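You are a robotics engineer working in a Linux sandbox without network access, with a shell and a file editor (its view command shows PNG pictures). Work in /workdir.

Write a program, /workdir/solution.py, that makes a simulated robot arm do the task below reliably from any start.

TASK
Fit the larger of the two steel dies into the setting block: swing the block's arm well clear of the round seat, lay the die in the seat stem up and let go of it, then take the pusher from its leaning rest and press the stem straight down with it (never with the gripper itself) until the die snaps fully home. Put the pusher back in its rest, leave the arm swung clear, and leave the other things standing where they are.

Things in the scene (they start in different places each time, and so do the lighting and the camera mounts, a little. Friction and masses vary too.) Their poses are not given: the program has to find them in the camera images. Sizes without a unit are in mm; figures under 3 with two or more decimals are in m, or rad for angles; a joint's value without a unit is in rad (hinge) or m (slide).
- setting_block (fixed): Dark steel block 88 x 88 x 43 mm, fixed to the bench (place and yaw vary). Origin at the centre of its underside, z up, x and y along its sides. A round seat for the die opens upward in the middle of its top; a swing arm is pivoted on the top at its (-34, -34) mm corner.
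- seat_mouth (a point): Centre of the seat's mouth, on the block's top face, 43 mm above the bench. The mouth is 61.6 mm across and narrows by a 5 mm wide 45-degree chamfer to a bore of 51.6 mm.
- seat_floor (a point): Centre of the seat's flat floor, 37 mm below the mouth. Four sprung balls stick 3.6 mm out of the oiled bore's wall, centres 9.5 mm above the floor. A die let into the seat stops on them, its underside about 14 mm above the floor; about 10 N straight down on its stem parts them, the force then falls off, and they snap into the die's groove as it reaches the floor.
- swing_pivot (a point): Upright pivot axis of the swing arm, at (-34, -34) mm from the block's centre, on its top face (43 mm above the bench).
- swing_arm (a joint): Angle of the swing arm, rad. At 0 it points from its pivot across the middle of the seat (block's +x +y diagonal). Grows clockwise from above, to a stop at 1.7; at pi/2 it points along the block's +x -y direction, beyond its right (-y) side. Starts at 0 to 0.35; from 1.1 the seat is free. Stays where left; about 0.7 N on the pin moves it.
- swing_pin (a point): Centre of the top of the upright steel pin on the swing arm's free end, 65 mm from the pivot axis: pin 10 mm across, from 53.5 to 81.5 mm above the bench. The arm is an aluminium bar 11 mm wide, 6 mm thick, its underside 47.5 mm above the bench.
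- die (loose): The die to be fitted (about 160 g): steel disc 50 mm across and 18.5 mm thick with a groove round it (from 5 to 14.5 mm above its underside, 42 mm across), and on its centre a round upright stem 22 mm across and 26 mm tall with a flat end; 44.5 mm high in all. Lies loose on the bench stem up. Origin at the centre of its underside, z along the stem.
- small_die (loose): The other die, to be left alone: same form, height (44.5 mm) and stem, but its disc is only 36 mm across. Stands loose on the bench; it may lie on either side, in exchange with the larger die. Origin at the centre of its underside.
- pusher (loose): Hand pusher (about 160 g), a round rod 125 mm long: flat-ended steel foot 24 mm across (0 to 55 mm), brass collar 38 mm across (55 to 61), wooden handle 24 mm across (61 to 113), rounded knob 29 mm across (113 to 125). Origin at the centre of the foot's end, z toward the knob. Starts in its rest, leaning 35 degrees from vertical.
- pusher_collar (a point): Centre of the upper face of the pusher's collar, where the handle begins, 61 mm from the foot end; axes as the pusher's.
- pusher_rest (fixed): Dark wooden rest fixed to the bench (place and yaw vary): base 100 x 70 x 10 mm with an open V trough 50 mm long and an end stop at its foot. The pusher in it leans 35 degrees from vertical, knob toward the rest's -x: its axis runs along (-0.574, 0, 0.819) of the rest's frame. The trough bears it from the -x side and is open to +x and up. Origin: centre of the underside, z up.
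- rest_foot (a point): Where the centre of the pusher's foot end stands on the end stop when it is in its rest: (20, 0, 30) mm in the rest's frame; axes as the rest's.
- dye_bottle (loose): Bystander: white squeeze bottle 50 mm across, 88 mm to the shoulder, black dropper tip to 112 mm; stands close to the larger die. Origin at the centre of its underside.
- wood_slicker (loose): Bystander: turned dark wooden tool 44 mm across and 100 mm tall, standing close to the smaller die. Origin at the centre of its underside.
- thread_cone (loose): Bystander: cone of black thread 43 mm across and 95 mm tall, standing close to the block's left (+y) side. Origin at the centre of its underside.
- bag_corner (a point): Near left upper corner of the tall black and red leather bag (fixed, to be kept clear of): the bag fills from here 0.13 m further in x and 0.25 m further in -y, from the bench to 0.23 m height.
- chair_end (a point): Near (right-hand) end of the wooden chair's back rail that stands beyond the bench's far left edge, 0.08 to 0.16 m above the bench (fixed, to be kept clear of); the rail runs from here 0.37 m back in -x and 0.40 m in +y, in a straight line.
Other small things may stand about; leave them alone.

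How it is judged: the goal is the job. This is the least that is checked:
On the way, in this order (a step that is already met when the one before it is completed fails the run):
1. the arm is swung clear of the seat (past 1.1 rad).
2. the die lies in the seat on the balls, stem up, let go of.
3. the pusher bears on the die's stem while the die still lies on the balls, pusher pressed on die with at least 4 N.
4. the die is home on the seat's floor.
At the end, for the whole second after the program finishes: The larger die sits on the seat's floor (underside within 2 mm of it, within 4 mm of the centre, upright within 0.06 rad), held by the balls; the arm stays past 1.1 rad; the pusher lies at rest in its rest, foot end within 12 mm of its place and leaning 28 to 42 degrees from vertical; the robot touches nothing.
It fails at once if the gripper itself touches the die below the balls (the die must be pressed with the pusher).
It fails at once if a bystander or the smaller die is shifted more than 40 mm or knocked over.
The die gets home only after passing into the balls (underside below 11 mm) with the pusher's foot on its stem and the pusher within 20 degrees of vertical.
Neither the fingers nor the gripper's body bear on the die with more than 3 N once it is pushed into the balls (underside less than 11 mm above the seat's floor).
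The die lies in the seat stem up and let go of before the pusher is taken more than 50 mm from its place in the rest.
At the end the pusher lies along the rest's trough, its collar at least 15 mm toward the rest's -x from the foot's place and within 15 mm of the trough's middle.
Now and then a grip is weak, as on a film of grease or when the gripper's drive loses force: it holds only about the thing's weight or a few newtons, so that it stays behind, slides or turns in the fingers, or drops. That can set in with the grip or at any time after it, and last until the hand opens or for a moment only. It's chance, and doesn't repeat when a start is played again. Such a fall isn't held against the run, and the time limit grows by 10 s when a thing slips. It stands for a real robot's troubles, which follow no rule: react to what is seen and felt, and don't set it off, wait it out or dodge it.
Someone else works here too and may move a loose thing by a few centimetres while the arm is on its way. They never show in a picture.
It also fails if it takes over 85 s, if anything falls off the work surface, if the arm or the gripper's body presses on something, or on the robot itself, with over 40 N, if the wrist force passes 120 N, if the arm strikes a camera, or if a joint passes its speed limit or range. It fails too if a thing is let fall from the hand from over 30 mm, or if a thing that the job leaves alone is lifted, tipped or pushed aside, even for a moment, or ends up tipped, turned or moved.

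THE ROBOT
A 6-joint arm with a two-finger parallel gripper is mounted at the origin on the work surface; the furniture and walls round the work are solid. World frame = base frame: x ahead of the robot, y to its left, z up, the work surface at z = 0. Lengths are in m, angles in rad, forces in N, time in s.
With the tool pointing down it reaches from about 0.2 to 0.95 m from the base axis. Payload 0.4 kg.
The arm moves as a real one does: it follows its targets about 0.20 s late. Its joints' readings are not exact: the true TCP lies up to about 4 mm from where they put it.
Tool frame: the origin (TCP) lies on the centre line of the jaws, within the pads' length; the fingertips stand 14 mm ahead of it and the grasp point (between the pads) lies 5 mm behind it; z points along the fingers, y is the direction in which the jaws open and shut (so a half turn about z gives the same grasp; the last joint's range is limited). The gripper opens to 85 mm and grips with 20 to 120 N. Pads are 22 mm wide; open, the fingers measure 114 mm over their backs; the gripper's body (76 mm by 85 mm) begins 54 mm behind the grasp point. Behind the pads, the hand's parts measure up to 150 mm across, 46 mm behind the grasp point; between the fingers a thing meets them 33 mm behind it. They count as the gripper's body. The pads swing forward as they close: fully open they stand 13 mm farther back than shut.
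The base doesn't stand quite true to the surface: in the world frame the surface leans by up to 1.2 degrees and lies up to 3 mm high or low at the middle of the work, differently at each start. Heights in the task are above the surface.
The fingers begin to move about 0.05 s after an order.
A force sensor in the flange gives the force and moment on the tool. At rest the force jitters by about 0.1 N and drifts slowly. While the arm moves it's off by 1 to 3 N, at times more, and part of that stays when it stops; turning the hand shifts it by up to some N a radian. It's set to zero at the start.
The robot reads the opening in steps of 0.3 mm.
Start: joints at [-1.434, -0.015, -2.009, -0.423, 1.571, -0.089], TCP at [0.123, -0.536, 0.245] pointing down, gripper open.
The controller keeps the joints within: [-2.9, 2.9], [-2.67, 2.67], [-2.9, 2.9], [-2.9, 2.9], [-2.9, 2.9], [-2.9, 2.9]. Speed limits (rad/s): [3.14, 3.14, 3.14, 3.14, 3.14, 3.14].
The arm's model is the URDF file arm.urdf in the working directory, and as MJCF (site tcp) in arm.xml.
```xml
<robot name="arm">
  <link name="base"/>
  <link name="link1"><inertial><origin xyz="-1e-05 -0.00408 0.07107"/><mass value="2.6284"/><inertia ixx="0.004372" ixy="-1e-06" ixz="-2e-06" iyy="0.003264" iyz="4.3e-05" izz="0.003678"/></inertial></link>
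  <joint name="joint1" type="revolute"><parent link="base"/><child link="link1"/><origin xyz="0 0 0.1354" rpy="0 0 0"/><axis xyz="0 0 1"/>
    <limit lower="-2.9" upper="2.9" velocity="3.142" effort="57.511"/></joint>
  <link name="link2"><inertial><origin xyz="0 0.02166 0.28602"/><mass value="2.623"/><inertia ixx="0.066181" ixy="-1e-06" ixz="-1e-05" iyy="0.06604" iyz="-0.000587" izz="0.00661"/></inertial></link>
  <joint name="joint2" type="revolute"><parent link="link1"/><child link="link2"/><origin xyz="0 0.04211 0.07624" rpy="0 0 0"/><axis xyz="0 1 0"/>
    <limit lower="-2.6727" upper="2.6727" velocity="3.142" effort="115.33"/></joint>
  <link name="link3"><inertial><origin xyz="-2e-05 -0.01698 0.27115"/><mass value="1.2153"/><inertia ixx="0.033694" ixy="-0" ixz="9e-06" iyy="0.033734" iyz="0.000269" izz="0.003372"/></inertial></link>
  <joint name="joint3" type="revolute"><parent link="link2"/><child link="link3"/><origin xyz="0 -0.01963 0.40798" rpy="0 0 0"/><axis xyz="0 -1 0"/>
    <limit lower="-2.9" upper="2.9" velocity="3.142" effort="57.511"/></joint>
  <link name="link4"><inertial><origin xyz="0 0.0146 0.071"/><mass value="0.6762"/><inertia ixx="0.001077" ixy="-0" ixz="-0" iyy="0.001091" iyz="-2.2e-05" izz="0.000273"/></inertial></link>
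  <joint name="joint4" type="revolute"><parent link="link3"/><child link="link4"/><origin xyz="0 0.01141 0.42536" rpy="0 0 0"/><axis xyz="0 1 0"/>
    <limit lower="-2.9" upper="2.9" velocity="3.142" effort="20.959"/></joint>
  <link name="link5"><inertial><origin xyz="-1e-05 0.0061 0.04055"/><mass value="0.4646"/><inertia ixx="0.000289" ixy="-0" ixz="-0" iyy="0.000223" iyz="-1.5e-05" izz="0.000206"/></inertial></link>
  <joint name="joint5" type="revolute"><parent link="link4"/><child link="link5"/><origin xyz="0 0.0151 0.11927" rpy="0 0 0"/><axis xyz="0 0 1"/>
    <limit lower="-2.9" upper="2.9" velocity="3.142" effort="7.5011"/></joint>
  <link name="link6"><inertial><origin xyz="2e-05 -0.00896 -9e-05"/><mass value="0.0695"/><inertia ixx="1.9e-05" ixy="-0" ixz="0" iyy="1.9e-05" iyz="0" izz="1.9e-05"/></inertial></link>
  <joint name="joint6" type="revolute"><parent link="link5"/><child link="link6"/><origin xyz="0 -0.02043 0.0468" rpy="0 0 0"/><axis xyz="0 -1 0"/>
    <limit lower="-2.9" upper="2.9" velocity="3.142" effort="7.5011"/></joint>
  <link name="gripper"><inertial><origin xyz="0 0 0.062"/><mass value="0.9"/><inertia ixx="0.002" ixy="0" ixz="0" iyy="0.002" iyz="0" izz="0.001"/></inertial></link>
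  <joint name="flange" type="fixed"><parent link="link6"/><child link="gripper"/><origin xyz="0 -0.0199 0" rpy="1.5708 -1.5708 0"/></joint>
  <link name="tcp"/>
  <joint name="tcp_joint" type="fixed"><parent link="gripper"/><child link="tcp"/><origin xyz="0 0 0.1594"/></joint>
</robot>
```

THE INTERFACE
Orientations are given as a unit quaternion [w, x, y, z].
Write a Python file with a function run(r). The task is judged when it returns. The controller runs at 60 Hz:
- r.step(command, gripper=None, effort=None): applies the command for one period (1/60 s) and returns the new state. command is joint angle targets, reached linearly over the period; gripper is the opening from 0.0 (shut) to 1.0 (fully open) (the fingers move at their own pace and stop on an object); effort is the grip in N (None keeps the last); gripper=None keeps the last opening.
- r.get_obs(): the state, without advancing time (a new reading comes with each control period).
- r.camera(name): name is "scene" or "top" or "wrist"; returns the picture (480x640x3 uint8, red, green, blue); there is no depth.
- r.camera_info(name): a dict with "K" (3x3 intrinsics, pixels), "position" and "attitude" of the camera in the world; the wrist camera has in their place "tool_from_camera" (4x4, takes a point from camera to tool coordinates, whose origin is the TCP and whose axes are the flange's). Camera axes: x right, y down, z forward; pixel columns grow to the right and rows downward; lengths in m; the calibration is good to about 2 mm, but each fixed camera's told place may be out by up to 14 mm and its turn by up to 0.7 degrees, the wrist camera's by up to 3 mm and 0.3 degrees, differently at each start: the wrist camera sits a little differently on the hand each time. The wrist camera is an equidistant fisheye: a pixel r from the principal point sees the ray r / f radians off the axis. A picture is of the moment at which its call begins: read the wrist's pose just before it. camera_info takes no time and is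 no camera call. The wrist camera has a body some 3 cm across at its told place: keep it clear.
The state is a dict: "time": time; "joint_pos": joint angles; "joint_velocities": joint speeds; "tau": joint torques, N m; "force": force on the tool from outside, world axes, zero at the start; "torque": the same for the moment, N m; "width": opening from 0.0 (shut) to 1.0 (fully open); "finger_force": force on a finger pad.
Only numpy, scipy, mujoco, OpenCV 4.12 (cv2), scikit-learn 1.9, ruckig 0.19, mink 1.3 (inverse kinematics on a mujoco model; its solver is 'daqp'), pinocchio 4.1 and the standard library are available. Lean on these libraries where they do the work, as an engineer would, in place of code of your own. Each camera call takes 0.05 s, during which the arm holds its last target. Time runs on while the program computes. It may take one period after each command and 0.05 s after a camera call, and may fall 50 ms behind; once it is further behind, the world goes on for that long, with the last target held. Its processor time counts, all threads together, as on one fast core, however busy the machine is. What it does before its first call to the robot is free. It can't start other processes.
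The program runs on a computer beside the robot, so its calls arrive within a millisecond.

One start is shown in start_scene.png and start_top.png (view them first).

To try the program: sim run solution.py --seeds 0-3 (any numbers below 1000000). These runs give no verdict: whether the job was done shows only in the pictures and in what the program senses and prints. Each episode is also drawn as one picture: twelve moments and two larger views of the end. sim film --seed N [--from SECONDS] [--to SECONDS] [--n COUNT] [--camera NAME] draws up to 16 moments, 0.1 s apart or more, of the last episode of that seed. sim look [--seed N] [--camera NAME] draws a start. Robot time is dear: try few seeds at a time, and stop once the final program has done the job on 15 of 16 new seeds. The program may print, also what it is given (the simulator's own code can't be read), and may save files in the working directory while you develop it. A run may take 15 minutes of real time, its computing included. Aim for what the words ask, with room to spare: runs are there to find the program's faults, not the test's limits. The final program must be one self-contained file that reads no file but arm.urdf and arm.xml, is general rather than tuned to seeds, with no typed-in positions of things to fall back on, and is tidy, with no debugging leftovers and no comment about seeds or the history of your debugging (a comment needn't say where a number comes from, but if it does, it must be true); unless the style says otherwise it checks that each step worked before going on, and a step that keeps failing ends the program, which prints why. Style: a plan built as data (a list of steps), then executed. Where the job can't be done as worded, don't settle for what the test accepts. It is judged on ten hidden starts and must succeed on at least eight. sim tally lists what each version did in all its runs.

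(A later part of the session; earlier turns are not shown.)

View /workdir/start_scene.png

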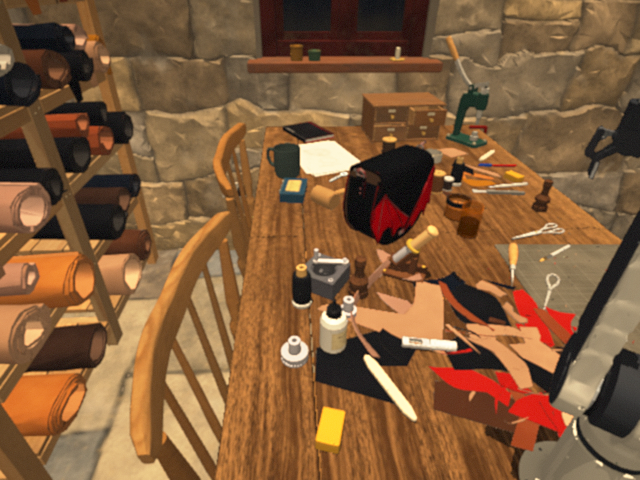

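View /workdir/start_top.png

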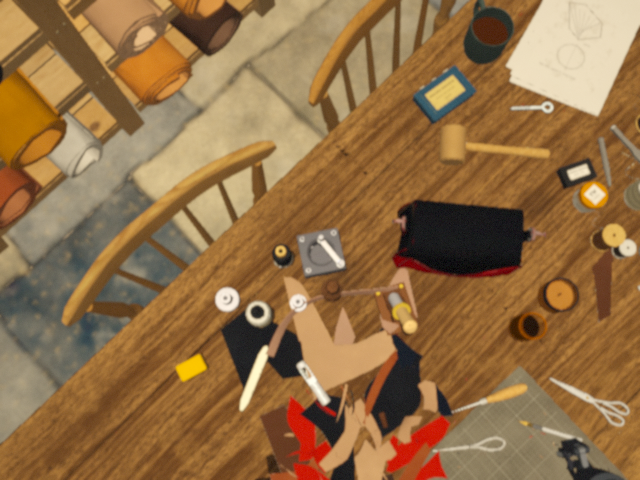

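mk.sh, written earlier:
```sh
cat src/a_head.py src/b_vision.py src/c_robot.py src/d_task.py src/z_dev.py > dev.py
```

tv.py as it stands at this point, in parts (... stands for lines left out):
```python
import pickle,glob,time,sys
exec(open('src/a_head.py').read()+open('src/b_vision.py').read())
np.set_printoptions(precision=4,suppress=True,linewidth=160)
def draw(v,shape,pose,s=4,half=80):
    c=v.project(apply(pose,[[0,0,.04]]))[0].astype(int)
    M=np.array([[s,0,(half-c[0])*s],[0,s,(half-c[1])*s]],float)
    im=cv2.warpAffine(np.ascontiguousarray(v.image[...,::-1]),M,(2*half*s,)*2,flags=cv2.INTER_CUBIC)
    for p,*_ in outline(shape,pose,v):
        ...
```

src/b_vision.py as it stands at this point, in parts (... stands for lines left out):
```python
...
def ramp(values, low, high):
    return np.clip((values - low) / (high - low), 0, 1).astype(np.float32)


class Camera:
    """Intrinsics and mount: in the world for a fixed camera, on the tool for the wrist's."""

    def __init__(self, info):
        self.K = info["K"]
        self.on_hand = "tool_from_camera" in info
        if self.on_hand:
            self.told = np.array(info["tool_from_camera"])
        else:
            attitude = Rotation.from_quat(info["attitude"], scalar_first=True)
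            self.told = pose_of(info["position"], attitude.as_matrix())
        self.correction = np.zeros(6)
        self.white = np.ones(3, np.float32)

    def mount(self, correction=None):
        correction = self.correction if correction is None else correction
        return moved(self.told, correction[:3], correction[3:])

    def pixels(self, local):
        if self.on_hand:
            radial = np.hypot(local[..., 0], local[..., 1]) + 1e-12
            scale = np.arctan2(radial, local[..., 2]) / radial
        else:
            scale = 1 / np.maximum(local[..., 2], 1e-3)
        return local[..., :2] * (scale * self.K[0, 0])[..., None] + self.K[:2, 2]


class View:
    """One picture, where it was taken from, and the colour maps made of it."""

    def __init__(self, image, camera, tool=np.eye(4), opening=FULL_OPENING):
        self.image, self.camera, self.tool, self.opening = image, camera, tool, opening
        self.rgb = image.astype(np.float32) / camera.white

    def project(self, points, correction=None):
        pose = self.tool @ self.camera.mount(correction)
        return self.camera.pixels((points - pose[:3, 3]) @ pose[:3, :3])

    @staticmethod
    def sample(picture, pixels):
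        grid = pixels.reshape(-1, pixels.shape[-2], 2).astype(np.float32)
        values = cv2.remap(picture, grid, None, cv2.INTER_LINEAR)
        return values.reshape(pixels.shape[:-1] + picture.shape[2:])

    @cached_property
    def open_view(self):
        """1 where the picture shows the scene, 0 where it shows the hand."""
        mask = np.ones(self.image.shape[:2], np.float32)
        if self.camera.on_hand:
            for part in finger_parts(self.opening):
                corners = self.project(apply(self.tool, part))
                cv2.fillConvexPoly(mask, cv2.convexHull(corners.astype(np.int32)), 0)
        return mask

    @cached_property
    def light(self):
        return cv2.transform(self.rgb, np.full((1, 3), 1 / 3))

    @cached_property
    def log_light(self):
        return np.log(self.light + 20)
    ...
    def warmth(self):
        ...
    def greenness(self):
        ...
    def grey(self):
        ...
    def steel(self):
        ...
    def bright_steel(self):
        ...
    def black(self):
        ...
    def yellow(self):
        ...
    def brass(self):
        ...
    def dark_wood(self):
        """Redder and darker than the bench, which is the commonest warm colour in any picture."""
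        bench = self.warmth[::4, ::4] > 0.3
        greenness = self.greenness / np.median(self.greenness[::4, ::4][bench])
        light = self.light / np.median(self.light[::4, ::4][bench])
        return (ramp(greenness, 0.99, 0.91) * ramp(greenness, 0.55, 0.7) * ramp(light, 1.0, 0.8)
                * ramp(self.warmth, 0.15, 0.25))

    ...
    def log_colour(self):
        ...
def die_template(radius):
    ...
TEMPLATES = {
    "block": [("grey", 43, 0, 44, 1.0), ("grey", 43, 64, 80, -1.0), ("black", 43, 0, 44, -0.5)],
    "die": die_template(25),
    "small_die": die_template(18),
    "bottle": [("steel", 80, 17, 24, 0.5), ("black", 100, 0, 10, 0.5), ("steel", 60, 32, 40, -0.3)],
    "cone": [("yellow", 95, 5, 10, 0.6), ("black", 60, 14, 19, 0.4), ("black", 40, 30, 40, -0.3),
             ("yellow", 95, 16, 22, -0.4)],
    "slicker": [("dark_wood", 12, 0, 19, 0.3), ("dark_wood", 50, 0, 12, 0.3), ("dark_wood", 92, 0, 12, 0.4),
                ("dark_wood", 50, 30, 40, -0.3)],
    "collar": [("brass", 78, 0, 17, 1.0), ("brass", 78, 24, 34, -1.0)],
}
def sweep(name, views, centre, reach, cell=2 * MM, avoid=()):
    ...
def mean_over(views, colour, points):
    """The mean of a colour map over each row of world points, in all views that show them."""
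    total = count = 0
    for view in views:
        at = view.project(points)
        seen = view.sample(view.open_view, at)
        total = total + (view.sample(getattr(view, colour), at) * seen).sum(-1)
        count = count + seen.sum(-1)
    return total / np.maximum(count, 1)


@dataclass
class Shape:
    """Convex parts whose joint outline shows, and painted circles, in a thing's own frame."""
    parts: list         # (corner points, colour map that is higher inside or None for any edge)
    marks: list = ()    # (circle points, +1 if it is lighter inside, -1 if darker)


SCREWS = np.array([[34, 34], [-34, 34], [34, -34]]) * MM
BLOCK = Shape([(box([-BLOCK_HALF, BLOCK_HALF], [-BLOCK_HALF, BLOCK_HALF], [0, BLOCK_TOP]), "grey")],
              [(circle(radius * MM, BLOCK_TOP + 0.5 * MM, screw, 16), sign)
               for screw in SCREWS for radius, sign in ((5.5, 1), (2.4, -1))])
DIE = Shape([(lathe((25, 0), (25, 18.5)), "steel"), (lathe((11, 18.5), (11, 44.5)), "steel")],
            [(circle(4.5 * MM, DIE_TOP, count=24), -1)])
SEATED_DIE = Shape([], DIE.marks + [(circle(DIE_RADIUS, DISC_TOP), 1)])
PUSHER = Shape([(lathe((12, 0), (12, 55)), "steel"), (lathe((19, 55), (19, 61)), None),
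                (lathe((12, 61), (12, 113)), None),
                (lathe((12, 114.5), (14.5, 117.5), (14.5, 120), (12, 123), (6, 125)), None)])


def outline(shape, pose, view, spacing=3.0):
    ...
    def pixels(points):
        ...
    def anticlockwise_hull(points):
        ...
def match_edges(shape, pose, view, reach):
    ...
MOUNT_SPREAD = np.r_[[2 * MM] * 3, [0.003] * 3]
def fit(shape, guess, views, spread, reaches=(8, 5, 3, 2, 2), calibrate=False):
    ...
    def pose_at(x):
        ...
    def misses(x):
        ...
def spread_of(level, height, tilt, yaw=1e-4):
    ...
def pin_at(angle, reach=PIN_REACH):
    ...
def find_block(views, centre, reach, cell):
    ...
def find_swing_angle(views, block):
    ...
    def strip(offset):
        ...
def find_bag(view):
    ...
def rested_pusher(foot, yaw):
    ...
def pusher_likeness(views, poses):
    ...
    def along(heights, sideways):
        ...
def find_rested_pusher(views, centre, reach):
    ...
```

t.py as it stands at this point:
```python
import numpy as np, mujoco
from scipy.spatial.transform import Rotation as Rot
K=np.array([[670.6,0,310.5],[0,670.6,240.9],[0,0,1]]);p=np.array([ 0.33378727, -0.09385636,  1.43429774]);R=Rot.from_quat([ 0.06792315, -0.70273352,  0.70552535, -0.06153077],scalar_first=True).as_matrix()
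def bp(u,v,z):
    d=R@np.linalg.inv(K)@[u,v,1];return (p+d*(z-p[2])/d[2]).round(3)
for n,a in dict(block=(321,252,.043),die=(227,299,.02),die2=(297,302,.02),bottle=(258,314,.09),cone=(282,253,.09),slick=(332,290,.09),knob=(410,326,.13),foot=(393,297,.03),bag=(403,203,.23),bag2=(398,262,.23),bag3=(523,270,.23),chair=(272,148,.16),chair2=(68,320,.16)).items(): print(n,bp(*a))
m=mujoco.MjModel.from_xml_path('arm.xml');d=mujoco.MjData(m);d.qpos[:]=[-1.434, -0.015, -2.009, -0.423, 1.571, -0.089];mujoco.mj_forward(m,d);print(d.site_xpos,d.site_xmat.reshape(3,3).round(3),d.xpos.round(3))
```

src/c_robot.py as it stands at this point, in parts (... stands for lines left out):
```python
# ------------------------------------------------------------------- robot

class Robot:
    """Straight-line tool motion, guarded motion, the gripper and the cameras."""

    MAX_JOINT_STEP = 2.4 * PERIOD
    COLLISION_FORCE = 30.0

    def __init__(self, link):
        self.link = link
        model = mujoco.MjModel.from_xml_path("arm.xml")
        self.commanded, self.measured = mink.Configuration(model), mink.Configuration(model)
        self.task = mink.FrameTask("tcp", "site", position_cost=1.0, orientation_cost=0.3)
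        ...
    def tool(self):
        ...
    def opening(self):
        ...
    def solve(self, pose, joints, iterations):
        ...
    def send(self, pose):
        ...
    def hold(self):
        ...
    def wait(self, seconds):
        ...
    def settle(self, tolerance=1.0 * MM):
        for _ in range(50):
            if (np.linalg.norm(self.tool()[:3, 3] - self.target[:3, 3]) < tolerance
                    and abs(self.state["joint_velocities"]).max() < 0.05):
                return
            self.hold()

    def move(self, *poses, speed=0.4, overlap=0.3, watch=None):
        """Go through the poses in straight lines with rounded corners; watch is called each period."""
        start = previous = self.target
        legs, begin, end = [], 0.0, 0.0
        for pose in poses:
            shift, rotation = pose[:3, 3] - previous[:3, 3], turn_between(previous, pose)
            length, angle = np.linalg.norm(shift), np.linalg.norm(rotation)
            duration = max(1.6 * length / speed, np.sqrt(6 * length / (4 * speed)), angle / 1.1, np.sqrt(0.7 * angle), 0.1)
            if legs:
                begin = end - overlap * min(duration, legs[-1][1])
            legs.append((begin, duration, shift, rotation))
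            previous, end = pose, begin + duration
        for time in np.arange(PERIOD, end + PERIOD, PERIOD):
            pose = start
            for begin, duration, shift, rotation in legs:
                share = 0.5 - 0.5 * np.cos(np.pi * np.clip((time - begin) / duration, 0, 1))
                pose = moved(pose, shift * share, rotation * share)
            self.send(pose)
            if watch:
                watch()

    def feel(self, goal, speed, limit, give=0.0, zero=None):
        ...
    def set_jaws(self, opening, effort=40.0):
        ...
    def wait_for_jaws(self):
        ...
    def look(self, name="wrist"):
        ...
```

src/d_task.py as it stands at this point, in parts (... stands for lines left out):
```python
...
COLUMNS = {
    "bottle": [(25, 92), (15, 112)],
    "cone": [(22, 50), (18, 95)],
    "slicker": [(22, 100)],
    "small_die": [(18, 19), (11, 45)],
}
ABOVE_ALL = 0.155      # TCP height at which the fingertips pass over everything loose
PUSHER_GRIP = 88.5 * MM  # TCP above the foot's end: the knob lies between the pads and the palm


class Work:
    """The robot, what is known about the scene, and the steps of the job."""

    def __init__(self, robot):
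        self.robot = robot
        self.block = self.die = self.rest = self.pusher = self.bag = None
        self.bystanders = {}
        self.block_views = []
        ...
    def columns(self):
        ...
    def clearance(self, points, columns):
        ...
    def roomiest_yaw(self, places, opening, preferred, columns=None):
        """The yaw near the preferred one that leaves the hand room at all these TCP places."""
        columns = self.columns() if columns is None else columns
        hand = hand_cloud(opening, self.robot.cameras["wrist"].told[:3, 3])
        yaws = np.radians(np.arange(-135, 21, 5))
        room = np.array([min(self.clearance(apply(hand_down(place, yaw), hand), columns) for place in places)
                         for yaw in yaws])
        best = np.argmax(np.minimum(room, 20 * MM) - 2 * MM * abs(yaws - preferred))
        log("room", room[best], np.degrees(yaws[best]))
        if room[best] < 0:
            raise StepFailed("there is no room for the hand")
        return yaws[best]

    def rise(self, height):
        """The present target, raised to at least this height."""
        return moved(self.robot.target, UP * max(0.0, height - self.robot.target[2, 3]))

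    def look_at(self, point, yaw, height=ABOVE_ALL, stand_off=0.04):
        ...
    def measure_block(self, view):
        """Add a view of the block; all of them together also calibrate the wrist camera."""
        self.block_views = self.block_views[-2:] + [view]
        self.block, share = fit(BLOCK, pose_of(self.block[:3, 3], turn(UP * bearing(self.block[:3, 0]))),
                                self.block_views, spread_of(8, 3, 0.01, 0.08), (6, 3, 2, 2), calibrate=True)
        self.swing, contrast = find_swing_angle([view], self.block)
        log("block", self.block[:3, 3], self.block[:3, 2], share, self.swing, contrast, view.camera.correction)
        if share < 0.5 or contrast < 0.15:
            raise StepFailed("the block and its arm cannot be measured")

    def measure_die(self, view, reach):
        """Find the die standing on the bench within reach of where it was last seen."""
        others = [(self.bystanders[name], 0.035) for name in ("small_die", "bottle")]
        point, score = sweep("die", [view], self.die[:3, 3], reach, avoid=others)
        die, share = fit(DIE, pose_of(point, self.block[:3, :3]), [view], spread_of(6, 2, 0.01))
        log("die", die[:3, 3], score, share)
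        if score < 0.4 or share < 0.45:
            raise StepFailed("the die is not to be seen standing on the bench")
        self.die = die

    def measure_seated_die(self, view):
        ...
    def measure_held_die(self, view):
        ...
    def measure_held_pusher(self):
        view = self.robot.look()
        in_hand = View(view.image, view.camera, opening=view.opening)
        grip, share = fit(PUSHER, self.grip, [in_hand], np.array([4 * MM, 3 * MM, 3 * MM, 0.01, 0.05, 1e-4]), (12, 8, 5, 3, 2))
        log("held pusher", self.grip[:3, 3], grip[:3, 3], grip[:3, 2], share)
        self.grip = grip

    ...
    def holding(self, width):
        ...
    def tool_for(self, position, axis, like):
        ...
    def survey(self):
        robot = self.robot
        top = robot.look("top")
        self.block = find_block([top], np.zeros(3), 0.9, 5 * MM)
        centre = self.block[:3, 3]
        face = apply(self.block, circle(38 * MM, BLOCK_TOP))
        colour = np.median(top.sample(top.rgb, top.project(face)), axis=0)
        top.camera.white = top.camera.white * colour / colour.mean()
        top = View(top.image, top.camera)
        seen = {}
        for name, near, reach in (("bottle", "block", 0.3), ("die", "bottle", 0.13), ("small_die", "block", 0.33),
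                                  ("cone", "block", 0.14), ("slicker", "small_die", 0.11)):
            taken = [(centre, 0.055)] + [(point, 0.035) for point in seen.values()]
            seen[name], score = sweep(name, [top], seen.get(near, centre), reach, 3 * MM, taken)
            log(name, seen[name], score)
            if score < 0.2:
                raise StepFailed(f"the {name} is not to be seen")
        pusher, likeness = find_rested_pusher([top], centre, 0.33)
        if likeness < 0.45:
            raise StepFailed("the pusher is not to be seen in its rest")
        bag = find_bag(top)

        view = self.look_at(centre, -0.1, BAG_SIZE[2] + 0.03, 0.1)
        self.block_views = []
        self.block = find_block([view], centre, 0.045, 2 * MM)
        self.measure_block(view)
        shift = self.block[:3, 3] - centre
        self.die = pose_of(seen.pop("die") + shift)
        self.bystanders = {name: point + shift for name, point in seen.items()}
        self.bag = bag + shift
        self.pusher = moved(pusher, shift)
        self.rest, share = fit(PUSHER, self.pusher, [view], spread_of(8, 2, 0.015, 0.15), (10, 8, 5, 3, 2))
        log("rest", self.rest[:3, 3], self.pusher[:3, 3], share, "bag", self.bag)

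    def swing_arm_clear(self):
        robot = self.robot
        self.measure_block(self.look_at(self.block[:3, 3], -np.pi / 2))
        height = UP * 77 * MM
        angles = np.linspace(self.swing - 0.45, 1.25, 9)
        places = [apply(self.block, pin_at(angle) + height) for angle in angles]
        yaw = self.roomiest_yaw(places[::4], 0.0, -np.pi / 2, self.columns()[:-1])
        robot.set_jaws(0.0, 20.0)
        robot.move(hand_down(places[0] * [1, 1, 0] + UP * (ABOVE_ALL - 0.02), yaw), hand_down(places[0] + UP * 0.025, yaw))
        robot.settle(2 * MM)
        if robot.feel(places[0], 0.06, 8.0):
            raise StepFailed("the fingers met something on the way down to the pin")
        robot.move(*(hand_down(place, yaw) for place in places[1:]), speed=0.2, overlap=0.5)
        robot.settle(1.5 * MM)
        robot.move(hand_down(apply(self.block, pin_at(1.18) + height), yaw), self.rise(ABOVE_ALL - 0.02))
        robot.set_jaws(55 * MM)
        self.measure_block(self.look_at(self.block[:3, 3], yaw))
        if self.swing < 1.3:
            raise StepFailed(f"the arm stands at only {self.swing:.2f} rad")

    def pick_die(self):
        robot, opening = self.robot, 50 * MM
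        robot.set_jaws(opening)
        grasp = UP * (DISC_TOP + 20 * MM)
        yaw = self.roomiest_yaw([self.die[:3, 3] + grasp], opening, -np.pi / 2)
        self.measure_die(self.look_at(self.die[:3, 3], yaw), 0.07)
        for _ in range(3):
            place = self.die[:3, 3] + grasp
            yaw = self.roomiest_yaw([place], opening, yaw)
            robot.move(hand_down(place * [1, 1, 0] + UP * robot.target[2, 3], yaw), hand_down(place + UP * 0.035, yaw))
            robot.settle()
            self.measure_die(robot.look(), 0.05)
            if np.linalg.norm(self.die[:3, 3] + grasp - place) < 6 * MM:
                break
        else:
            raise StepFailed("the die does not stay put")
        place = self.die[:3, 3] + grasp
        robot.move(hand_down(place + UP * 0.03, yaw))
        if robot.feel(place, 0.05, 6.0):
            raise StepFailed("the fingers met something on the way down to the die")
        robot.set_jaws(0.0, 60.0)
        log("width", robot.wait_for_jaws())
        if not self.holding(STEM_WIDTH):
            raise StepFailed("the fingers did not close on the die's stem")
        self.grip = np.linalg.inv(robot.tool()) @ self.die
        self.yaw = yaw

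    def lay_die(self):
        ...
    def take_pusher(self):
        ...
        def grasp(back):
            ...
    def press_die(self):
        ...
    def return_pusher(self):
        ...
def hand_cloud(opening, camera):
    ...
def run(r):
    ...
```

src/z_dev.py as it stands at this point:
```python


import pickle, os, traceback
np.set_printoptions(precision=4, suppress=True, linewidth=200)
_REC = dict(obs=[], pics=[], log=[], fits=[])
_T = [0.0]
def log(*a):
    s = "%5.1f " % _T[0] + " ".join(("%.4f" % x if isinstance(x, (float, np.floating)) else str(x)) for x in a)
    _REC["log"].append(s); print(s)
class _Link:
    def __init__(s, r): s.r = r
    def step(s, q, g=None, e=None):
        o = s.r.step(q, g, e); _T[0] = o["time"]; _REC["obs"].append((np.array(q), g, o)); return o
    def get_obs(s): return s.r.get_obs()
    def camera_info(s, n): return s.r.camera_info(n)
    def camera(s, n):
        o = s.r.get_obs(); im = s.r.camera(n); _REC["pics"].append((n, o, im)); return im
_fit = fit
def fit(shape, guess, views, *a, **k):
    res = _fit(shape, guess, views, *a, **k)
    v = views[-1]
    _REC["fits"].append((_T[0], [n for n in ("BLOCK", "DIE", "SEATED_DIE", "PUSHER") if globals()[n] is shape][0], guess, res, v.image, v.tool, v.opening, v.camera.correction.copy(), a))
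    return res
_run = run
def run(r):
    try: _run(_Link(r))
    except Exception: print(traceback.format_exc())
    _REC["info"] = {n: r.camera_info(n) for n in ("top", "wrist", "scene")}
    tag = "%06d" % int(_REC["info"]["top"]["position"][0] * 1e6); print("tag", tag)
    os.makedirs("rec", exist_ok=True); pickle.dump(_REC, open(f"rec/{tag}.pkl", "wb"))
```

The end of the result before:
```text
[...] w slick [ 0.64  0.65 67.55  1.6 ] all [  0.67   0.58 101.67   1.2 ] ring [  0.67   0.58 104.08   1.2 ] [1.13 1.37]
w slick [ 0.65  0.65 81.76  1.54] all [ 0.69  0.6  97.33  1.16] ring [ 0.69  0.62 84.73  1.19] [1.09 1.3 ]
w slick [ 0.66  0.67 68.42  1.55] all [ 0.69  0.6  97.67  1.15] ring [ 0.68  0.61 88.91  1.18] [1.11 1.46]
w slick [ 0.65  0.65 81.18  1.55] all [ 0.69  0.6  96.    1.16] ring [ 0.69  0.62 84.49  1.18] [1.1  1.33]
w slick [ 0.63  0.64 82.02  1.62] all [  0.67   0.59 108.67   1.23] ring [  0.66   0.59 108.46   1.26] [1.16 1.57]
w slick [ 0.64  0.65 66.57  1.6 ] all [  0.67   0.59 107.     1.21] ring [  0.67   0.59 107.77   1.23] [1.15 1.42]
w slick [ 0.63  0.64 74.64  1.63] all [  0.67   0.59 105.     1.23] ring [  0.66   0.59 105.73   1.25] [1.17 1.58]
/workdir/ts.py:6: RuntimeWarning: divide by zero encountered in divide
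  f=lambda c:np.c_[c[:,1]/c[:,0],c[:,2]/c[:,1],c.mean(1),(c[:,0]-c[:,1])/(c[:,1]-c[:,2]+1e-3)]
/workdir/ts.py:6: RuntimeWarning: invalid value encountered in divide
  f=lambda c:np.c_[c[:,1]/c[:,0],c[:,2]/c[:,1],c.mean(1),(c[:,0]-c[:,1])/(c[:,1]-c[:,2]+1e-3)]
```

```bash
cd /workdir; python - <<'E'
s=open('src/b_vision.py').read()
i=s.index('        bench = self.warmth[::4');j=s.index('    @cached_property\n    def log_colour')
s=s[:i]+'''        red, green, blue = cv2.split(cv2.blur(self.rgb, (3, 3)))
        hue = (red - green) / np.maximum(green - blue, 1)
        bench = self.warmth[::4, ::4] > 0.3
        hue, light = (values / np.median(values[::4, ::4][bench]) for values in (hue, self.light))
        return ramp(hue, 1.1, 1.27) * ramp(hue, 2.4, 1.9) * ramp(light, 1.1, 0.9) * ramp(self.warmth, 0.15, 0.25)

'''+s[j:]
s=s.replace('''SEATED_DIE = Shape''','''DIE_ON_STEEL = Shape([(corners, None) for corners, _ in DIE.parts], DIE.marks)
SEATED_DIE = Shape''')
s=s.replace('''Shape([], DIE.marks + [(circle(DIE_RADIUS, DISC_TOP), 1)])''','''Shape([], DIE.marks + [(circle(DIE_RADIUS, DISC_TOP, count=48), 1)])''')
open('src/b_vision.py','w').write(s)

s=open('src/a_head.py').read()
s=s.replace("from scipy.spatial","from scipy.sparse.csgraph import dijkstra\nfrom scipy.spatial")
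open('src/a_head.py','w').write(s)

s=open('src/c_robot.py').read()
s=s.replace('''COLLISION_FORCE = 30.0''','''BUMP_FORCE = 14.0''')
s=s.replace('''        for time in np.arange(PERIOD, end + PERIOD, PERIOD):
            pose = start''','''        usual = self.state["force"].copy()
        for time in np.arange(PERIOD, end + PERIOD, PERIOD):
            pose = start''')
s=s.replace('''            if watch:
                watch()
''','''            usual += (self.state["force"] - usual) * PERIOD / 0.6
            if np.linalg.norm(self.state["force"] - usual) > self.BUMP_FORCE:
                self.stop()
                raise StepFailed("the hand bumped into something")
            if holding and self.opening < holding - 8 * MM:
                self.stop()
                raise StepFailed("the thing slipped out of the fingers")

    def stop(self):
        """Give up the rest of a motion and stay where the arm is."""
        self.joints = np.array(self.state["joint_pos"])
        self.target = self.tool()
        self.wait(0.3)
''')
s=s.replace('''watch=None):
        """Go through the poses in straight lines with rounded corners; watch is called each period."""''','''holding=None):
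        """Go through the poses in straight lines with rounded corners.

        Fails on a sudden force, or if a thing of the width holding leaves the fingers.
        """''')
open('src/c_robot.py','w').write(s)
E
python tt.py | cut -c1-50 | awk '{printf "%s ", $9}'; python tv.py | grep "slick "
cat > src/d_task.py <<'E'
# -------------------------------------------------------------------- work

# Columns that stand for a thing when keeping clear of it: (radius, height) in mm.
COLUMNS = {
    "bottle": [(25, 92), (18, 112)],
    "cone": [(22, 50), (18, 95)],
    "slicker": [(22, 100)],
    "small_die": [(18, 19), (11, 45)],
}
OVER_BYSTANDERS = 0.155     # TCP height at which the fingertips pass over the bystanders
OVER_PUSHER = 0.225         # the same for the rested pusher, and for the bystanders with the pusher held
DIE_GRIP = 38.5 * MM        # the TCP above the held die's underside
DIE_CARRY = 60 * MM         # the carried die's underside, just over the block and its arm
PUSHER_GRIP = 88.5 * MM     # the TCP above the held pusher's foot: the knob lies between pads and palm


class Work:
    """The robot, what is known about the scene, and the steps of the job."""

    def __init__(self, robot):
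        self.robot = robot
        self.block = self.die = self.rest = self.bag = None
        self.bystanders = {}
        self.block_views = []
        self.swing = 0.0
        self.grip = None            # the held thing's pose in the tool frame
        self.die_laid = self.die_home = False

    # ---- keeping clear

    def columns(self, with_pin=True):
        """What stands on the bench, as rows of x, y, radius, height."""
        rows = [(*point[:2], radius * MM, height * MM)
                for name, point in self.bystanders.items() for radius, height in COLUMNS[name]]
        if with_pin:
            rows.append((*apply(self.block, pin_at(self.swing))[:2], 6 * MM, PIN_TOP))
        return np.array(rows)

    def room(self, tools, opening, with_pin=True):
        """The least distance, at each tool pose, from the hand to the bystanders, the block and the bag."""
        hand, columns = hand_cloud(opening, self.robot.cameras["wrist"].told[:3, 3]), self.columns(with_pin)
        distances = []
        for tool in tools:
            points = apply(tool, hand)
            low = points[points[:, 2] < OVER_BYSTANDERS + 0.1]
            sideways = np.hypot(low[:, :1] - columns[:, 0], low[:, 1:2] - columns[:, 1]) - columns[:, 2]
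            to_columns = np.maximum(sideways, low[:, 2:] - self.block[2, 3] - columns[:, 3]).min()
            to_bag = (abs(points - self.bag) - BAG_SIZE * [0.5, 0.5, 1]).max(1).min()
            to_block = (abs(apply(np.linalg.inv(self.block), low)) - [BLOCK_HALF, BLOCK_HALF, BLOCK_TOP]).max(1).min()
            distances.append(min(to_columns, to_bag, to_block + 15 * MM))
        return np.array(distances)

    def roomiest_yaw(self, place, opening, preferred):
        """The yaw near the preferred one that leaves the hand room with the TCP at place.

        The camera stays on the robot's right, away from the chair beyond the bench's left edge.
        """
        yaws = np.radians(np.arange(-150, 16, 5))
        room = self.room([hand_down(place, yaw) for yaw in yaws], opening)
        best = np.argmax(np.minimum(room, 22 * MM) - 3 * MM * abs(yaws - preferred))
        log("room", room[best], np.degrees(yaws[best]))
        if room[best] < -2 * MM:
            raise StepFailed("there is no room for the hand")
        return yaws[best]

    def low_route(self, start, goal, radius):
        """Corners of a level route for a thing of this radius that passes over no bystander, or None."""
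        start, goal, columns = start[:2], goal[:2], self.columns()
        low, high = np.minimum(start, goal) - 0.1, np.maximum(start, goal) + 0.1
        nodes = np.vstack([start, goal, box(*np.linspace(low, high, 17).T, [0])[:, :2]])
        legs = nodes[None] - nodes[:, None]
        length = np.linalg.norm(legs, axis=-1)
        cost = length + 0.04
        for x, y, column_radius, height in columns:
            offset = np.array([x, y]) - nodes
            along = np.clip((legs * offset[:, None]).sum(-1) / (length ** 2 + 1e-12), 0, 1)
            gap = np.linalg.norm(offset[:, None] - along[..., None] * legs, axis=-1) - column_radius - radius
            cost += 10 * np.maximum(min(22 * MM, gap[0, 0], gap[1, 1]) - gap, 0)
            if height > DIE_CARRY - 10 * MM:
                cost[gap < min(9 * MM, gap[0, 0] - MM, gap[1, 1] - MM)] = np.inf
        total, before = dijkstra(cost, indices=0, return_predecessors=True)
        if not np.isfinite(total[1]):
            return None
        route = [1]
        while before[route[-1]] != 0:
            route.append(before[route[-1]])
        return nodes[route[::-1]]

    def raised(self, height):
        """The present target, raised to at least this height."""
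        return moved(self.robot.target, UP * max(0.0, height - self.robot.target[2, 3]))

    def look_at(self, point, yaw, height=OVER_BYSTANDERS, stand_off=0.04):
        """A wrist picture of a point on the bench, from above."""
        place = point * [1, 1, 0] - heading(yaw) * stand_off + UP * height
        self.robot.move(self.raised(min(height, OVER_BYSTANDERS)), hand_down(place, yaw))
        self.robot.settle(1.5 * MM)
        return self.robot.look()

    # ---- measuring

    def measure_block(self, view):
        """Add a view of the block; the last few together also calibrate the wrist camera."""
        self.block_views = self.block_views[-2:] + [view]
        level = pose_of(self.block[:3, 3], turn(UP * bearing(self.block[:3, 0])))
        block, share = fit(BLOCK, level, self.block_views, spread_of(8, 3, 0.01, 0.08), (6, 3, 2, 2), calibrate=True)
        swing, contrast = find_swing_angle([view], block)
        log("block", block[:3, 3], block[:3, 2], share, swing, contrast, view.camera.correction)
        if share < 0.5 or contrast < 0.15:
            raise StepFailed("the block and its arm cannot be measured")
        self.block, self.swing = block, swing

    def block_in(self, view):
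        """The block as this view has it, free of the arm's errors between poses."""
        block, share = fit(BLOCK, self.block, [view], spread_of(3, 1.5, 0.002, 0.01), (5, 3, 2, 2))
        log("block here", block[:3, 3] - self.block[:3, 3], share)
        return block if share > 0.4 else self.block

    def follow_bystanders(self, view):
        """Note any bystander that is clearly seen somewhere else than it was."""
        for name, point in self.bystanders.items():
            others = [(other, 0.03) for other in self.bystanders.values() if other is not point]
            there = sweep(name, [view], point, 6 * MM, 3 * MM)[1]
            found, score = sweep(name, [view], point, 0.06, 3 * MM, others + [(self.die[:3, 3], 0.035)])
            log("  bystander", name, found - point, there, score)
            if score > max(0.45, there + 0.15):
                self.bystanders[name] = found

    def measure_die(self, view, reach):
        """Find the die, stem up on the bench or on the block, within reach of where it was last seen."""
        others = [(self.bystanders[name], 0.035) for name in ("small_die", "bottle")]
        ground = self.die[:3, 3] * [1, 1, 0] + UP * self.block[2, 3]
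        point, score = sweep("die", [view], ground, reach, avoid=others + [(self.block[:3, 3], 0.06)])
        die, share = fit(DIE, pose_of(point, self.block[:3, :3]), [view], spread_of(6, 2, 0.01))
        log("die", die[:3, 3], score, share)
        if score < 0.3 or share < 0.5:
            raise StepFailed("the die is not to be seen standing on the bench")
        self.die = die

    def seated_height(self, view):
        """How high the die's underside lies above the block's underside, or None if it is not in the seat."""
        block = self.block_in(view)
        fits = [fit(SEATED_DIE, block @ pose_of(UP * height), [view], spread_of(0.7, 4, 0.01), (4, 3, 2))
                for height in (ON_BALLS, SEAT_FLOOR)]
        die, share = max(fits, key=lambda result: result[1])
        place = apply(np.linalg.inv(block), die[:3, 3])
        log("seated", place, [f[1] for f in fits])
        return place[2] if share > 0.5 and np.linalg.norm(place[:2]) < 3 * MM else None

    def measure_held_die(self, view):
        in_hand = View(view.image, view.camera, opening=view.opening)
        spread = np.array([4 * MM, 2 * MM, 4 * MM, 0.01, 0.04, 1e-4])
        grip, share = fit(DIE_ON_STEEL, self.grip, [in_hand], spread, (6, 4, 3, 2))
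        if share < 0.7:
            slid = [moved(self.grip, [0, 0, slide * MM], [0, tilt, 0]) for slide in (5, 10, 15) for tilt in (-0.15, 0, 0.15)]
            fits = [fit(DIE_ON_STEEL, guess, [in_hand], spread, (8, 4, 2)) for guess in slid]
            grip, share = max(fits + [(grip, share)], key=lambda result: result[1])
        log("held die", self.grip[:3, 3], grip[:3, 3], grip[:3, 2], share)
        if share > 0.45:
            self.grip = grip

    def measure_held_pusher(self):
        """Find how the pusher sits in the fingers: it may have slid along them or turned between them."""
        view = self.robot.look()
        in_hand = View(view.image, view.camera, opening=view.opening)
        spread = np.array([4 * MM, 3 * MM, 3 * MM, 0.015, 0.05, 1e-4])
        grip, share = fit(PUSHER, self.grip, [in_hand], spread, (8, 5, 3, 2))
        if share < 0.7:
            poses = np.array([pose_of([across * MM, 0, -24 * MM], turn([0, np.pi + tilt, 0])) @ pose_of(-UP * held * MM)
                              for across in range(-9, 10, 3) for tilt in np.radians(np.arange(-45, 46, 3))
                              for held in range(108, 128, 3)])
            guess = poses[pusher_likeness([in_hand], poses).argmax()]
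            grip, share = max((grip, share), fit(PUSHER, guess, [in_hand], spread), key=lambda result: result[1])
        log("held pusher", self.grip[:3, 3], grip[:3, 3], grip[:3, 2], share, self.robot.opening, self.robot.state["finger_force"])
        if not self.holds(HANDLE_WIDTH):
            raise StepFailed("the pusher is not in the fingers")
        if share > 0.4:
            self.grip = grip

    # ---- holding

    def holds(self, width):
        return self.robot.jaws == 0 and abs(self.robot.opening - width) < 7 * MM

    def tool_for(self, position, axis, like, most=np.pi):
        """The tool pose that puts the held thing at position and along axis, turning at most so far from like."""
        swing = swing_onto(like[:3, :3] @ self.grip[:3, 2], axis)
        rotation = turn(unit(swing) * min(most, np.linalg.norm(swing))) @ like[:3, :3]
        return pose_of(position - rotation @ self.grip[:3, 3], rotation)

    def let_go(self, opening):
        self.robot.set_jaws(opening)
        self.robot.wait_for_jaws()
        self.grip = None

    def back_off(self, distance=0.065):
        self.robot.move(self.robot.target @ pose_of(-UP * distance), speed=0.25)

    @staticmethod
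    def pusher_grasp(pusher, back=0.0):
        """The tool pose in line with the pusher, over its knob, drawn back by so much."""
        axis = pusher[:3, 2]
        return hand_down(apply(pusher, UP * (PUSHER_GRIP + back)), bearing(-axis), angle_between(axis, UP))

    # ---- steps

    def survey(self):
        """Find everything roughly from above, then tie it to the block as the wrist camera sees it."""
        robot = self.robot
        top = robot.look("top")
        block = find_block([top], np.zeros(3), 0.9, 5 * MM)
        centre = block[:3, 3]
        face = np.median(top.sample(top.rgb, top.project(apply(block, circle(38 * MM, BLOCK_TOP)))), axis=0)
        top.camera.white = top.camera.white * face / face.mean()
        top = View(top.image, top.camera)
        seen = {}
        for name, near, reach in (("bottle", "block", 0.32), ("die", "bottle", 0.13), ("small_die", "block", 0.35),
                                  ("cone", "block", 0.14), ("slicker", "small_die", 0.11)):
            taken = [(centre, 0.055)] + [(point, 0.035) for point in seen.values()]
            seen[name], score = sweep(name, [top], seen.get(near, centre), reach, 3 * MM, taken)
            log(name, seen[name], score)
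            if score < 0.15:
                raise StepFailed(f"the {name} is not to be seen")
        pusher, likeness = find_rested_pusher([top], centre, 0.35)
        if likeness < 0.45:
            raise StepFailed("the pusher is not to be seen in its rest")
        bag = find_bag(top)

        view = self.look_at(centre, -0.1, BAG_SIZE[2] + 0.03, 0.1)
        self.block_views = []
        self.block = find_block([view], centre, 0.045, 2 * MM)
        self.measure_block(view)
        shift = self.block[:3, 3] - centre
        self.die = pose_of(seen.pop("die") + shift)
        self.bystanders = {name: point + shift for name, point in seen.items()}
        self.bag = bag + shift
        guess, _ = find_rested_pusher([view], (pusher[:3, 3] + shift) * [1, 1, 0] + UP * shift[2], 0.06)
        self.rest, share = fit(PUSHER, guess, [view], spread_of(8, 2, 0.015, 0.15))
        log("rest", self.rest[:3, 3], pusher[:3, 3] + shift, share, "bag", self.bag)
        if share < 0.5:
            self.rest = moved(pusher, shift)

    def swing_path(self, end, lean):
        """Tool poses that push the pin round with the back of a shut finger, square to the pin's path.

        Toward the end the hand leans back and turns less than the arm, to stay away from the bag.
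        """
        path = []
        for angle in np.linspace(self.swing - 0.2, end, 9):
            progress = np.clip(angle / end, 0, 1)
            outward = bearing(self.block[:3, 0]) + np.pi / 4 - angle
            backward = heading(outward + np.pi / 2)
            tip = apply(self.block, pin_at(angle) + UP * 63 * MM) + backward * 17 * MM
            tool = moved(hand_down(tip, outward + 0.25 * progress), 0, -heading(outward) * lean * progress)
            path.append(tool @ pose_of(-UP * 14 * MM))
        return path

    def swing_arm_clear(self):
        robot = self.robot
        robot.set_jaws(55 * MM)
        view = self.look_at(self.block[:3, 3], -np.pi / 2)
        self.measure_block(view)
        self.follow_bystanders(view)
        if self.swing > 1.3:
            return
        paths = [self.swing_path(end, lean) for end in (1.5, 1.4) for lean in (0.0, 0.15, 0.3, 0.4)]
        room = [self.room(path[::2], 0.0, with_pin=False).min() for path in paths]
        path = paths[np.argmax(np.minimum(room, 20 * MM))]
        log("swing room", np.array(room))
        if max(room) < 0:
            raise StepFailed("there is no room to swing the arm")
        robot.set_jaws(0.0, 20.0)
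        robot.move(moved(path[0], UP * 0.065), moved(path[0], UP * 0.025))
        robot.settle(2 * MM)
        if robot.feel(path[0][:3, 3], 0.06, 8.0):
            raise StepFailed("the fingers met something on the way down to the pin")
        robot.move(*path[1:], speed=0.25, overlap=0.5)
        robot.settle(2 * MM)
        back = moved(path[-1], unit(path[-2][:3, 3] - path[-1][:3, 3]) * 6 * MM)
        robot.move(back, moved(back, UP * 0.06))
        robot.set_jaws(55 * MM)
        self.measure_block(self.look_at(self.block[:3, 3], -0.6))
        if self.swing < 1.25:
            raise StepFailed(f"the arm stands at only {self.swing:.2f} rad")

    def pick_die(self):
        robot, opening = self.robot, 48 * MM
        if self.die_laid or self.holds(STEM_WIDTH):
            return
        robot.set_jaws(opening)
        view = self.look_at(self.die[:3, 3], -np.pi / 2)
        self.measure_die(view, 0.09)
        self.follow_bystanders(view)
        yaw = -np.pi / 2
        for _ in range(3):
            place = apply(self.die, UP * DIE_GRIP)
            yaw = self.roomiest_yaw(place, opening, yaw)
            robot.move(self.raised(OVER_BYSTANDERS - 0.015), hand_down(place * [1, 1, 0] + UP * (OVER_BYSTANDERS - 0.015), yaw),
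                       hand_down(place + UP * 0.032, yaw), overlap=0.2)
            robot.settle()
            self.measure_die(robot.look(), 0.06)
            if np.linalg.norm(apply(self.die, UP * DIE_GRIP) - place) < 6 * MM:
                break
        else:
            raise StepFailed("the die does not stay put")
        place = apply(self.die, UP * DIE_GRIP)
        robot.move(hand_down(place + UP * 0.028, yaw))
        if robot.feel(place, 0.05, 6.0):
            raise StepFailed("the fingers met something on the way down to the die")
        robot.set_jaws(0.0, 60.0)
        log("width", robot.wait_for_jaws())
        if not self.holds(STEM_WIDTH):
            raise StepFailed("the fingers did not close on the die's stem")
        self.grip = np.linalg.inv(robot.tool()) @ self.die
        self.grip[1, 3] = 0.0

    def carry_die(self):
        """Bring the die over the seat, low and round the bystanders where there is a way."""
        robot, start = self.robot, self.robot.target
        seat = apply(self.block, UP * DIE_CARRY)
        start_yaw = bearing(start[:3, 0])
        yaw = self.roomiest_yaw(apply(self.block, UP * (ON_BALLS + DIE_GRIP)), 38 * MM, start_yaw)
        route, height = self.low_route(start[:3, 3], seat, 28 * MM), seat[2] + DIE_GRIP
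        log("route", route)
        if route is None:
            route, height = [seat[:2]], OVER_BYSTANDERS + 0.02
        yaws = np.linspace(start_yaw, yaw, len(route) + 1)[1:]
        try:
            robot.move(self.raised(height), *(hand_down([*corner, height], angle) for corner, angle in zip(route, yaws)),
                       hand_down(seat + UP * DIE_GRIP, yaw), speed=0.25, overlap=0.2, holding=STEM_WIDTH)
            robot.settle()
        finally:
            self.die = robot.tool() @ self.grip

    def lay_die(self):
        robot, axis = self.robot, self.block[:3, 2]
        if self.die_laid:
            return
        self.carry_die()
        like = robot.target
        view = robot.look()
        if not self.holds(STEM_WIDTH):
            raise StepFailed("the die slipped out of the fingers")
        self.measure_held_die(view)
        block = self.block_in(view)
        robot.move(self.tool_for(apply(block, UP * (BLOCK_TOP + 4 * MM)), axis, like), speed=0.15)
        robot.settle()
        goal = self.tool_for(apply(block, UP * (ON_BALLS + 0.5 * MM)), axis, like)[:3, 3]
        stopped = robot.feel(goal, 0.025, 4.5, give=1.5 * MM)
        log("laid", stopped, robot.tool()[:3, 3] - goal)
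        if robot.target[2, 3] - goal[2] > 12 * MM and self.holds(STEM_WIDTH):
            raise StepFailed("the die caught on the seat's mouth")
        self.let_go(38 * MM)
        self.die = block @ pose_of(UP * ON_BALLS)
        height = self.seated_height(self.look_at(self.block[:3, 3], bearing(like[:3, 0]), 0.135, 0.0))
        if height is None or height > ON_BALLS + 5 * MM:
            raise StepFailed("the die does not lie in the seat")
        self.die_laid = True

    def take_pusher(self):
        robot = self.robot
        if self.holds(HANDLE_WIDTH):
            return
        robot.set_jaws(55 * MM)
        hover = self.pusher_grasp(self.rest, 0.06)
        robot.move(self.raised(0.19), moved(hover, UP * 0.05), hover)
        robot.settle()
        pusher, share = fit(PUSHER, self.rest, [robot.look()], spread_of(5, 2, 0.015, 0.05))
        log("pusher", pusher[:3, 3] - self.rest[:3, 3], share)
        self.rest = pusher
        robot.move(self.pusher_grasp(pusher, 0.055), self.pusher_grasp(pusher, 0.006), speed=0.2)
        robot.settle()
        stopped = robot.feel(self.pusher_grasp(pusher, -0.008)[:3, 3], 0.01, 4.0)
        log("palm", stopped, apply(np.linalg.inv(pusher), robot.tool()[:3, 3]))
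        robot.move(self.pusher_grasp(pusher))
        robot.settle()
        robot.set_jaws(0.0, 80.0)
        log("width", robot.wait_for_jaws())
        self.grip = np.linalg.inv(robot.tool()) @ pusher
        self.measure_held_pusher()
        robot.move(moved(robot.target, UP * 0.045), speed=0.15, holding=HANDLE_WIDTH)

    def press_die(self):
        robot, axis = self.robot, self.block[:3, 2]
        stem = apply(self.block, UP * (ON_BALLS + DIE_TOP))
        like = hand_down(stem, 0.0)
        hover = self.tool_for(stem + axis * 0.025, axis, like)
        robot.move(hand_down(self.raised(OVER_PUSHER)[:3, 3], 0.0), moved(hover, UP * (OVER_PUSHER - hover[2, 3])), hover,
                   speed=0.3, overlap=0.25, holding=HANDLE_WIDTH)
        robot.settle()
        self.measure_held_pusher()
        robot.move(self.tool_for(stem + axis * 0.005, axis, like), speed=0.15)
        robot.settle()
        goal = self.tool_for(stem - axis * 0.025, axis, like)[:3, 3]
        stopped = robot.feel(goal, 0.015, 24.0)
        log("pressed", stopped, apply(np.linalg.inv(self.block), (robot.tool() @ self.grip)[:3, 3]))
        robot.move(moved(robot.target, axis * 0.05))
        robot.settle(2 * MM)
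        self.measure_held_pusher()

    def return_pusher(self):
        robot = self.robot
        grasp = self.pusher_grasp(self.rest)
        above = moved(grasp, UP * 0.045)
        robot.move(self.raised(OVER_PUSHER), hand_down(above[:3, 3] * [1, 1, 0] + UP * OVER_PUSHER, 0.0), above,
                   speed=0.3, overlap=0.25, holding=HANDLE_WIDTH)
        robot.settle()
        self.measure_held_pusher()
        down = self.tool_for(self.rest[:3, 3], self.rest[:3, 2], grasp, 0.25)
        robot.move(moved(down, UP * 0.01), speed=0.15)
        robot.settle()
        stopped = robot.feel(down[:3, 3] - UP * 3 * MM, 0.015, 4.0)
        log("rested", stopped, robot.tool()[:3, 3] - down[:3, 3])
        self.let_go(55 * MM)
        self.back_off()
        robot.settle()
        pusher, share = fit(PUSHER, self.rest, [robot.look()], spread_of(5, 2, 0.015, 0.05))
        log("pusher", pusher[:3, 3] - self.rest[:3, 3], share)
        robot.move(self.raised(0.21))
        log(self.seated_height(self.look_at(self.block[:3, 3], 0.0, 0.17, 0.0)))

    def recover(self):
        """After a failed step: with nothing in the fingers, open them and draw back."""
        robot = self.robot
        if self.grip is None or not self.holds(STEM_WIDTH):
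            self.grip = None
            self.back_off(0.05)
            self.let_go(48 * MM)


# -------------------------------------------------------------------- plan

@dataclass
class Step:
    name: str
    action: callable
    back_to: str = None     # the step to go on from after a failure, if not this one
    tries: int = 3


PLAN = [
    Step("find the things", Work.survey),
    Step("swing the arm clear", Work.swing_arm_clear),
    Step("pick up the die", Work.pick_die, tries=4),
    Step("lay the die in the seat", Work.lay_die, back_to="pick up the die", tries=4),
    Step("take the pusher", Work.take_pusher, tries=4),
    Step("press the die home", Work.press_die, back_to="take the pusher"),
    Step("put the pusher back", Work.return_pusher, back_to="take the pusher"),
]


def run(r):
    work = Work(Robot(r))
    names = [step.name for step in PLAN]
    failures = dict.fromkeys(names, 0)
    index = 0
    while index < len(PLAN):
        step = PLAN[index]
        try:
            log("==", step.name)
            step.action(work)
            index += 1
        except StepFailed as reason:
            failures[step.name] += 1
            print(f"{work.robot.state['time']:.1f} s: could not {step.name}: {reason}")
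            if failures[step.name] >= step.tries:
                print(f"Stopped: '{step.name}' failed {step.tries} times.")
                return
            work.recover()
            index = names.index(step.back_to or step.name)
    print("Done")
E
sed -i 's/("BLOCK", "DIE", "SEATED_DIE", "PUSHER")/("BLOCK", "DIE", "DIE_ON_STEEL", "SEATED_DIE", "PUSHER")/' src/z_dev.py
sh mk.sh; sim run dev.py --seeds 0
```

```text
0.98] 0.96] 0.97] 0.96] 0.93] 0.95] 0.94] 0.87] 0.96] 0.93] 0.97] 0.87] 0.95] 0.93] 0.97] 0.92] 0.92] 0.91] 0.97] 0.95] 0.9 0.88] 0.96] 0.96] 0.92] 0.95]   slick (array([ 0.4218, -0.1694, -0.0026]), 0.9784160256385803) (array([ 0.4198, -0.1574, -0.0026]), 0.9105552434921265)
  slick (array([ 0.4563,  0.0047, -0.0016]), 0.9699287414550781) (array([ 0.4443,  0.0027, -0.0016]), 0.8996838331222534)
  slick (array([ 0.483 , -0.1233,  0.0013]), 0.9510219693183899) (array([ 0.475 , -0.1253,  0.0013]), 0.9315032958984375)
  slick (array([ 0.4014,  0.0629, -0.001 ]), 0.9836215972900391) (array([ 0.4134,  0.0409, -0.001 ]), 0.8873651027679443)
seed 0: ran (27.17 s, 0.09 s of it while the program computed)
  peaks (forces smoothed over 0.04 s; joint_speed as a share of its limit): {'wrist_N': 14.37, 'joint_speed': 0.7}
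  printed:
      0.0 == find the things
      0.0 bottle [0.481 0.022 0.   ] 0.9607
      0.0 die [0.475 0.112 0.   ] 0.9825
      0.0 small_die [ 0.454 -0.05   0.   ] 0.9500
      0.0 cone [ 0.592 -0.029  0.   ] 0.8103
      0.0 slicker [ 0.483 -0.123  0.   ] 0.9260
      2.7 block [ 0.5657 -0.1139  0.0018] [ 0.0013 -0.0003  1.    ] 0.9892 0.2700 0.5247 [ 0.      0.      0.0008 -0.      0.0001  0.    ]
      2.7 rest [ 0.4608 -0.2589  0.031 ] [ 0.4625 -0.2503  0.0318] 1.0000 bag [ 0.5444 -0.3734  0.0018]
      2.7 == swing the arm clear
      4.4 block [ 0.5667 -0.1134  0.0025] [ 0.0025 -0.0013  1.    ] 0.9798 0.2900 0.6932 [ 0.0008 -0.0004  0.0003  0.0004  0.0007 -0.    ]
      4.4   bystander bottle [-0.038 -0.044  0.   ] -0.0007 0.1774
      4.4   bystander small_die [ 0.004 -0.005  0.   ] 0.7589 0.7942
      4.4   bystander cone [ 0.001 -0.005  0.   ] 0.7580 0.7580
      4.4   bystander slicker [ 0.004 -0.005  0.   ] 0.9594 0.9704
      4.4 swing room [0.0001 0.0117 0.0167 0.0165 0.0086 0.0154 0.0167 0.0165]
     11.3 block [ 0.5668 -0.1134  0.0027] [ 0.0006 -0.0012  1.    ] 0.9531 1.4600 1.3241 [ 0.0007 -0.0006  0.0001 -0.      0.001   0.0003]
     11.3 == pick up the die
     12.8 die [0.4644 0.108  0.0019] 0.4844 1.0000
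     12.8   bystander bottle [0.001 0.001 0.   ] 0.8012 0.8012
     12.8   bystander small_die [0.004 0.052 0.   ] 0.0000 0.2147
     12.8   bystander cone [0.001 0.025 0.   ] 0.1442 0.1895
     12.8   bystander slicker [-0.038  0.022  0.   ] 0.0000 0.0000
     12.8 room 0.0220 -90.0000
     14.2 die [0.4637 0.1091 0.0022] 0.7645 1.0000
     15.7 width 0.0197
     15.7 == lay the die in the seat
     15.7 room 0.0191 -145.0000
     15.7 route [[ 0.6669  0.0241]
     [ 0.6479 -0.0815]
     [ 0.5669 -0.1135]]
     19.5 held die [-0.0001  0.      0.0389] [0.0001 0.0007 0.0366] [ 0.0223  0.0032 -0.9997] 0.8153
     19.5 block here [-0.0001  0.0008  0.0004] 0.6298
     21.0 laid True [ 0.0012 -0.0002  0.015 ]
    21.0 s: could not lay the die in the seat: the die caught on the seat's mouth
     21.0 == pick up the die
     21.0 == lay the die in the seat
     21.0 room 0.0191 -145.0000
     21.0 route [[ 0.5669 -0.1135]]
     21.8 held die [0.0001 0.0007 0.0366] [0.0002 0.0007 0.0362] [ 0.0274  0.0062 -0.9996] 0.7970
     21.8 block here [-0.0001  0.0008  0.0004] 0.6230
     23.3 laid True [ 0.0014 -0.0004  0.0162]
    23.3 s: could not lay the die in the seat: the die caught on the seat's mouth
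     23.3 == pick up the die
     23.3 == lay the die in the seat
     23.3 room 0.0191 -145.0000
     23.3 route [[ 0.5669 -0.1135]]
    23.6 s: could not lay the die in the seat: the hand bumped into something
     23.6 == pick up the die
     23.6 == lay the die in the seat
     23.6 room 0.0191 -145.0000
     23.6 route [[ 0.5669 -0.1135]]
     24.5 held die [0.0002 0.0007 0.0362] [0.0002 0.0006 0.0361] [ 0.0288  0.0083 -0.9996] 0.8095
     24.5 block here [-0.0001  0.0008  0.0004] 0.6289
     25.9 laid True [ 0.0013 -0.0004  0.0164]
    25.9 s: could not lay the die in the seat: the die caught on the seat's mouth
    Stopped: 'lay the die in the seat' failed 4 times.
    tag 333787
seed 0 drawn, picture: /workdir/pics/film_7_0.png
1 run
```

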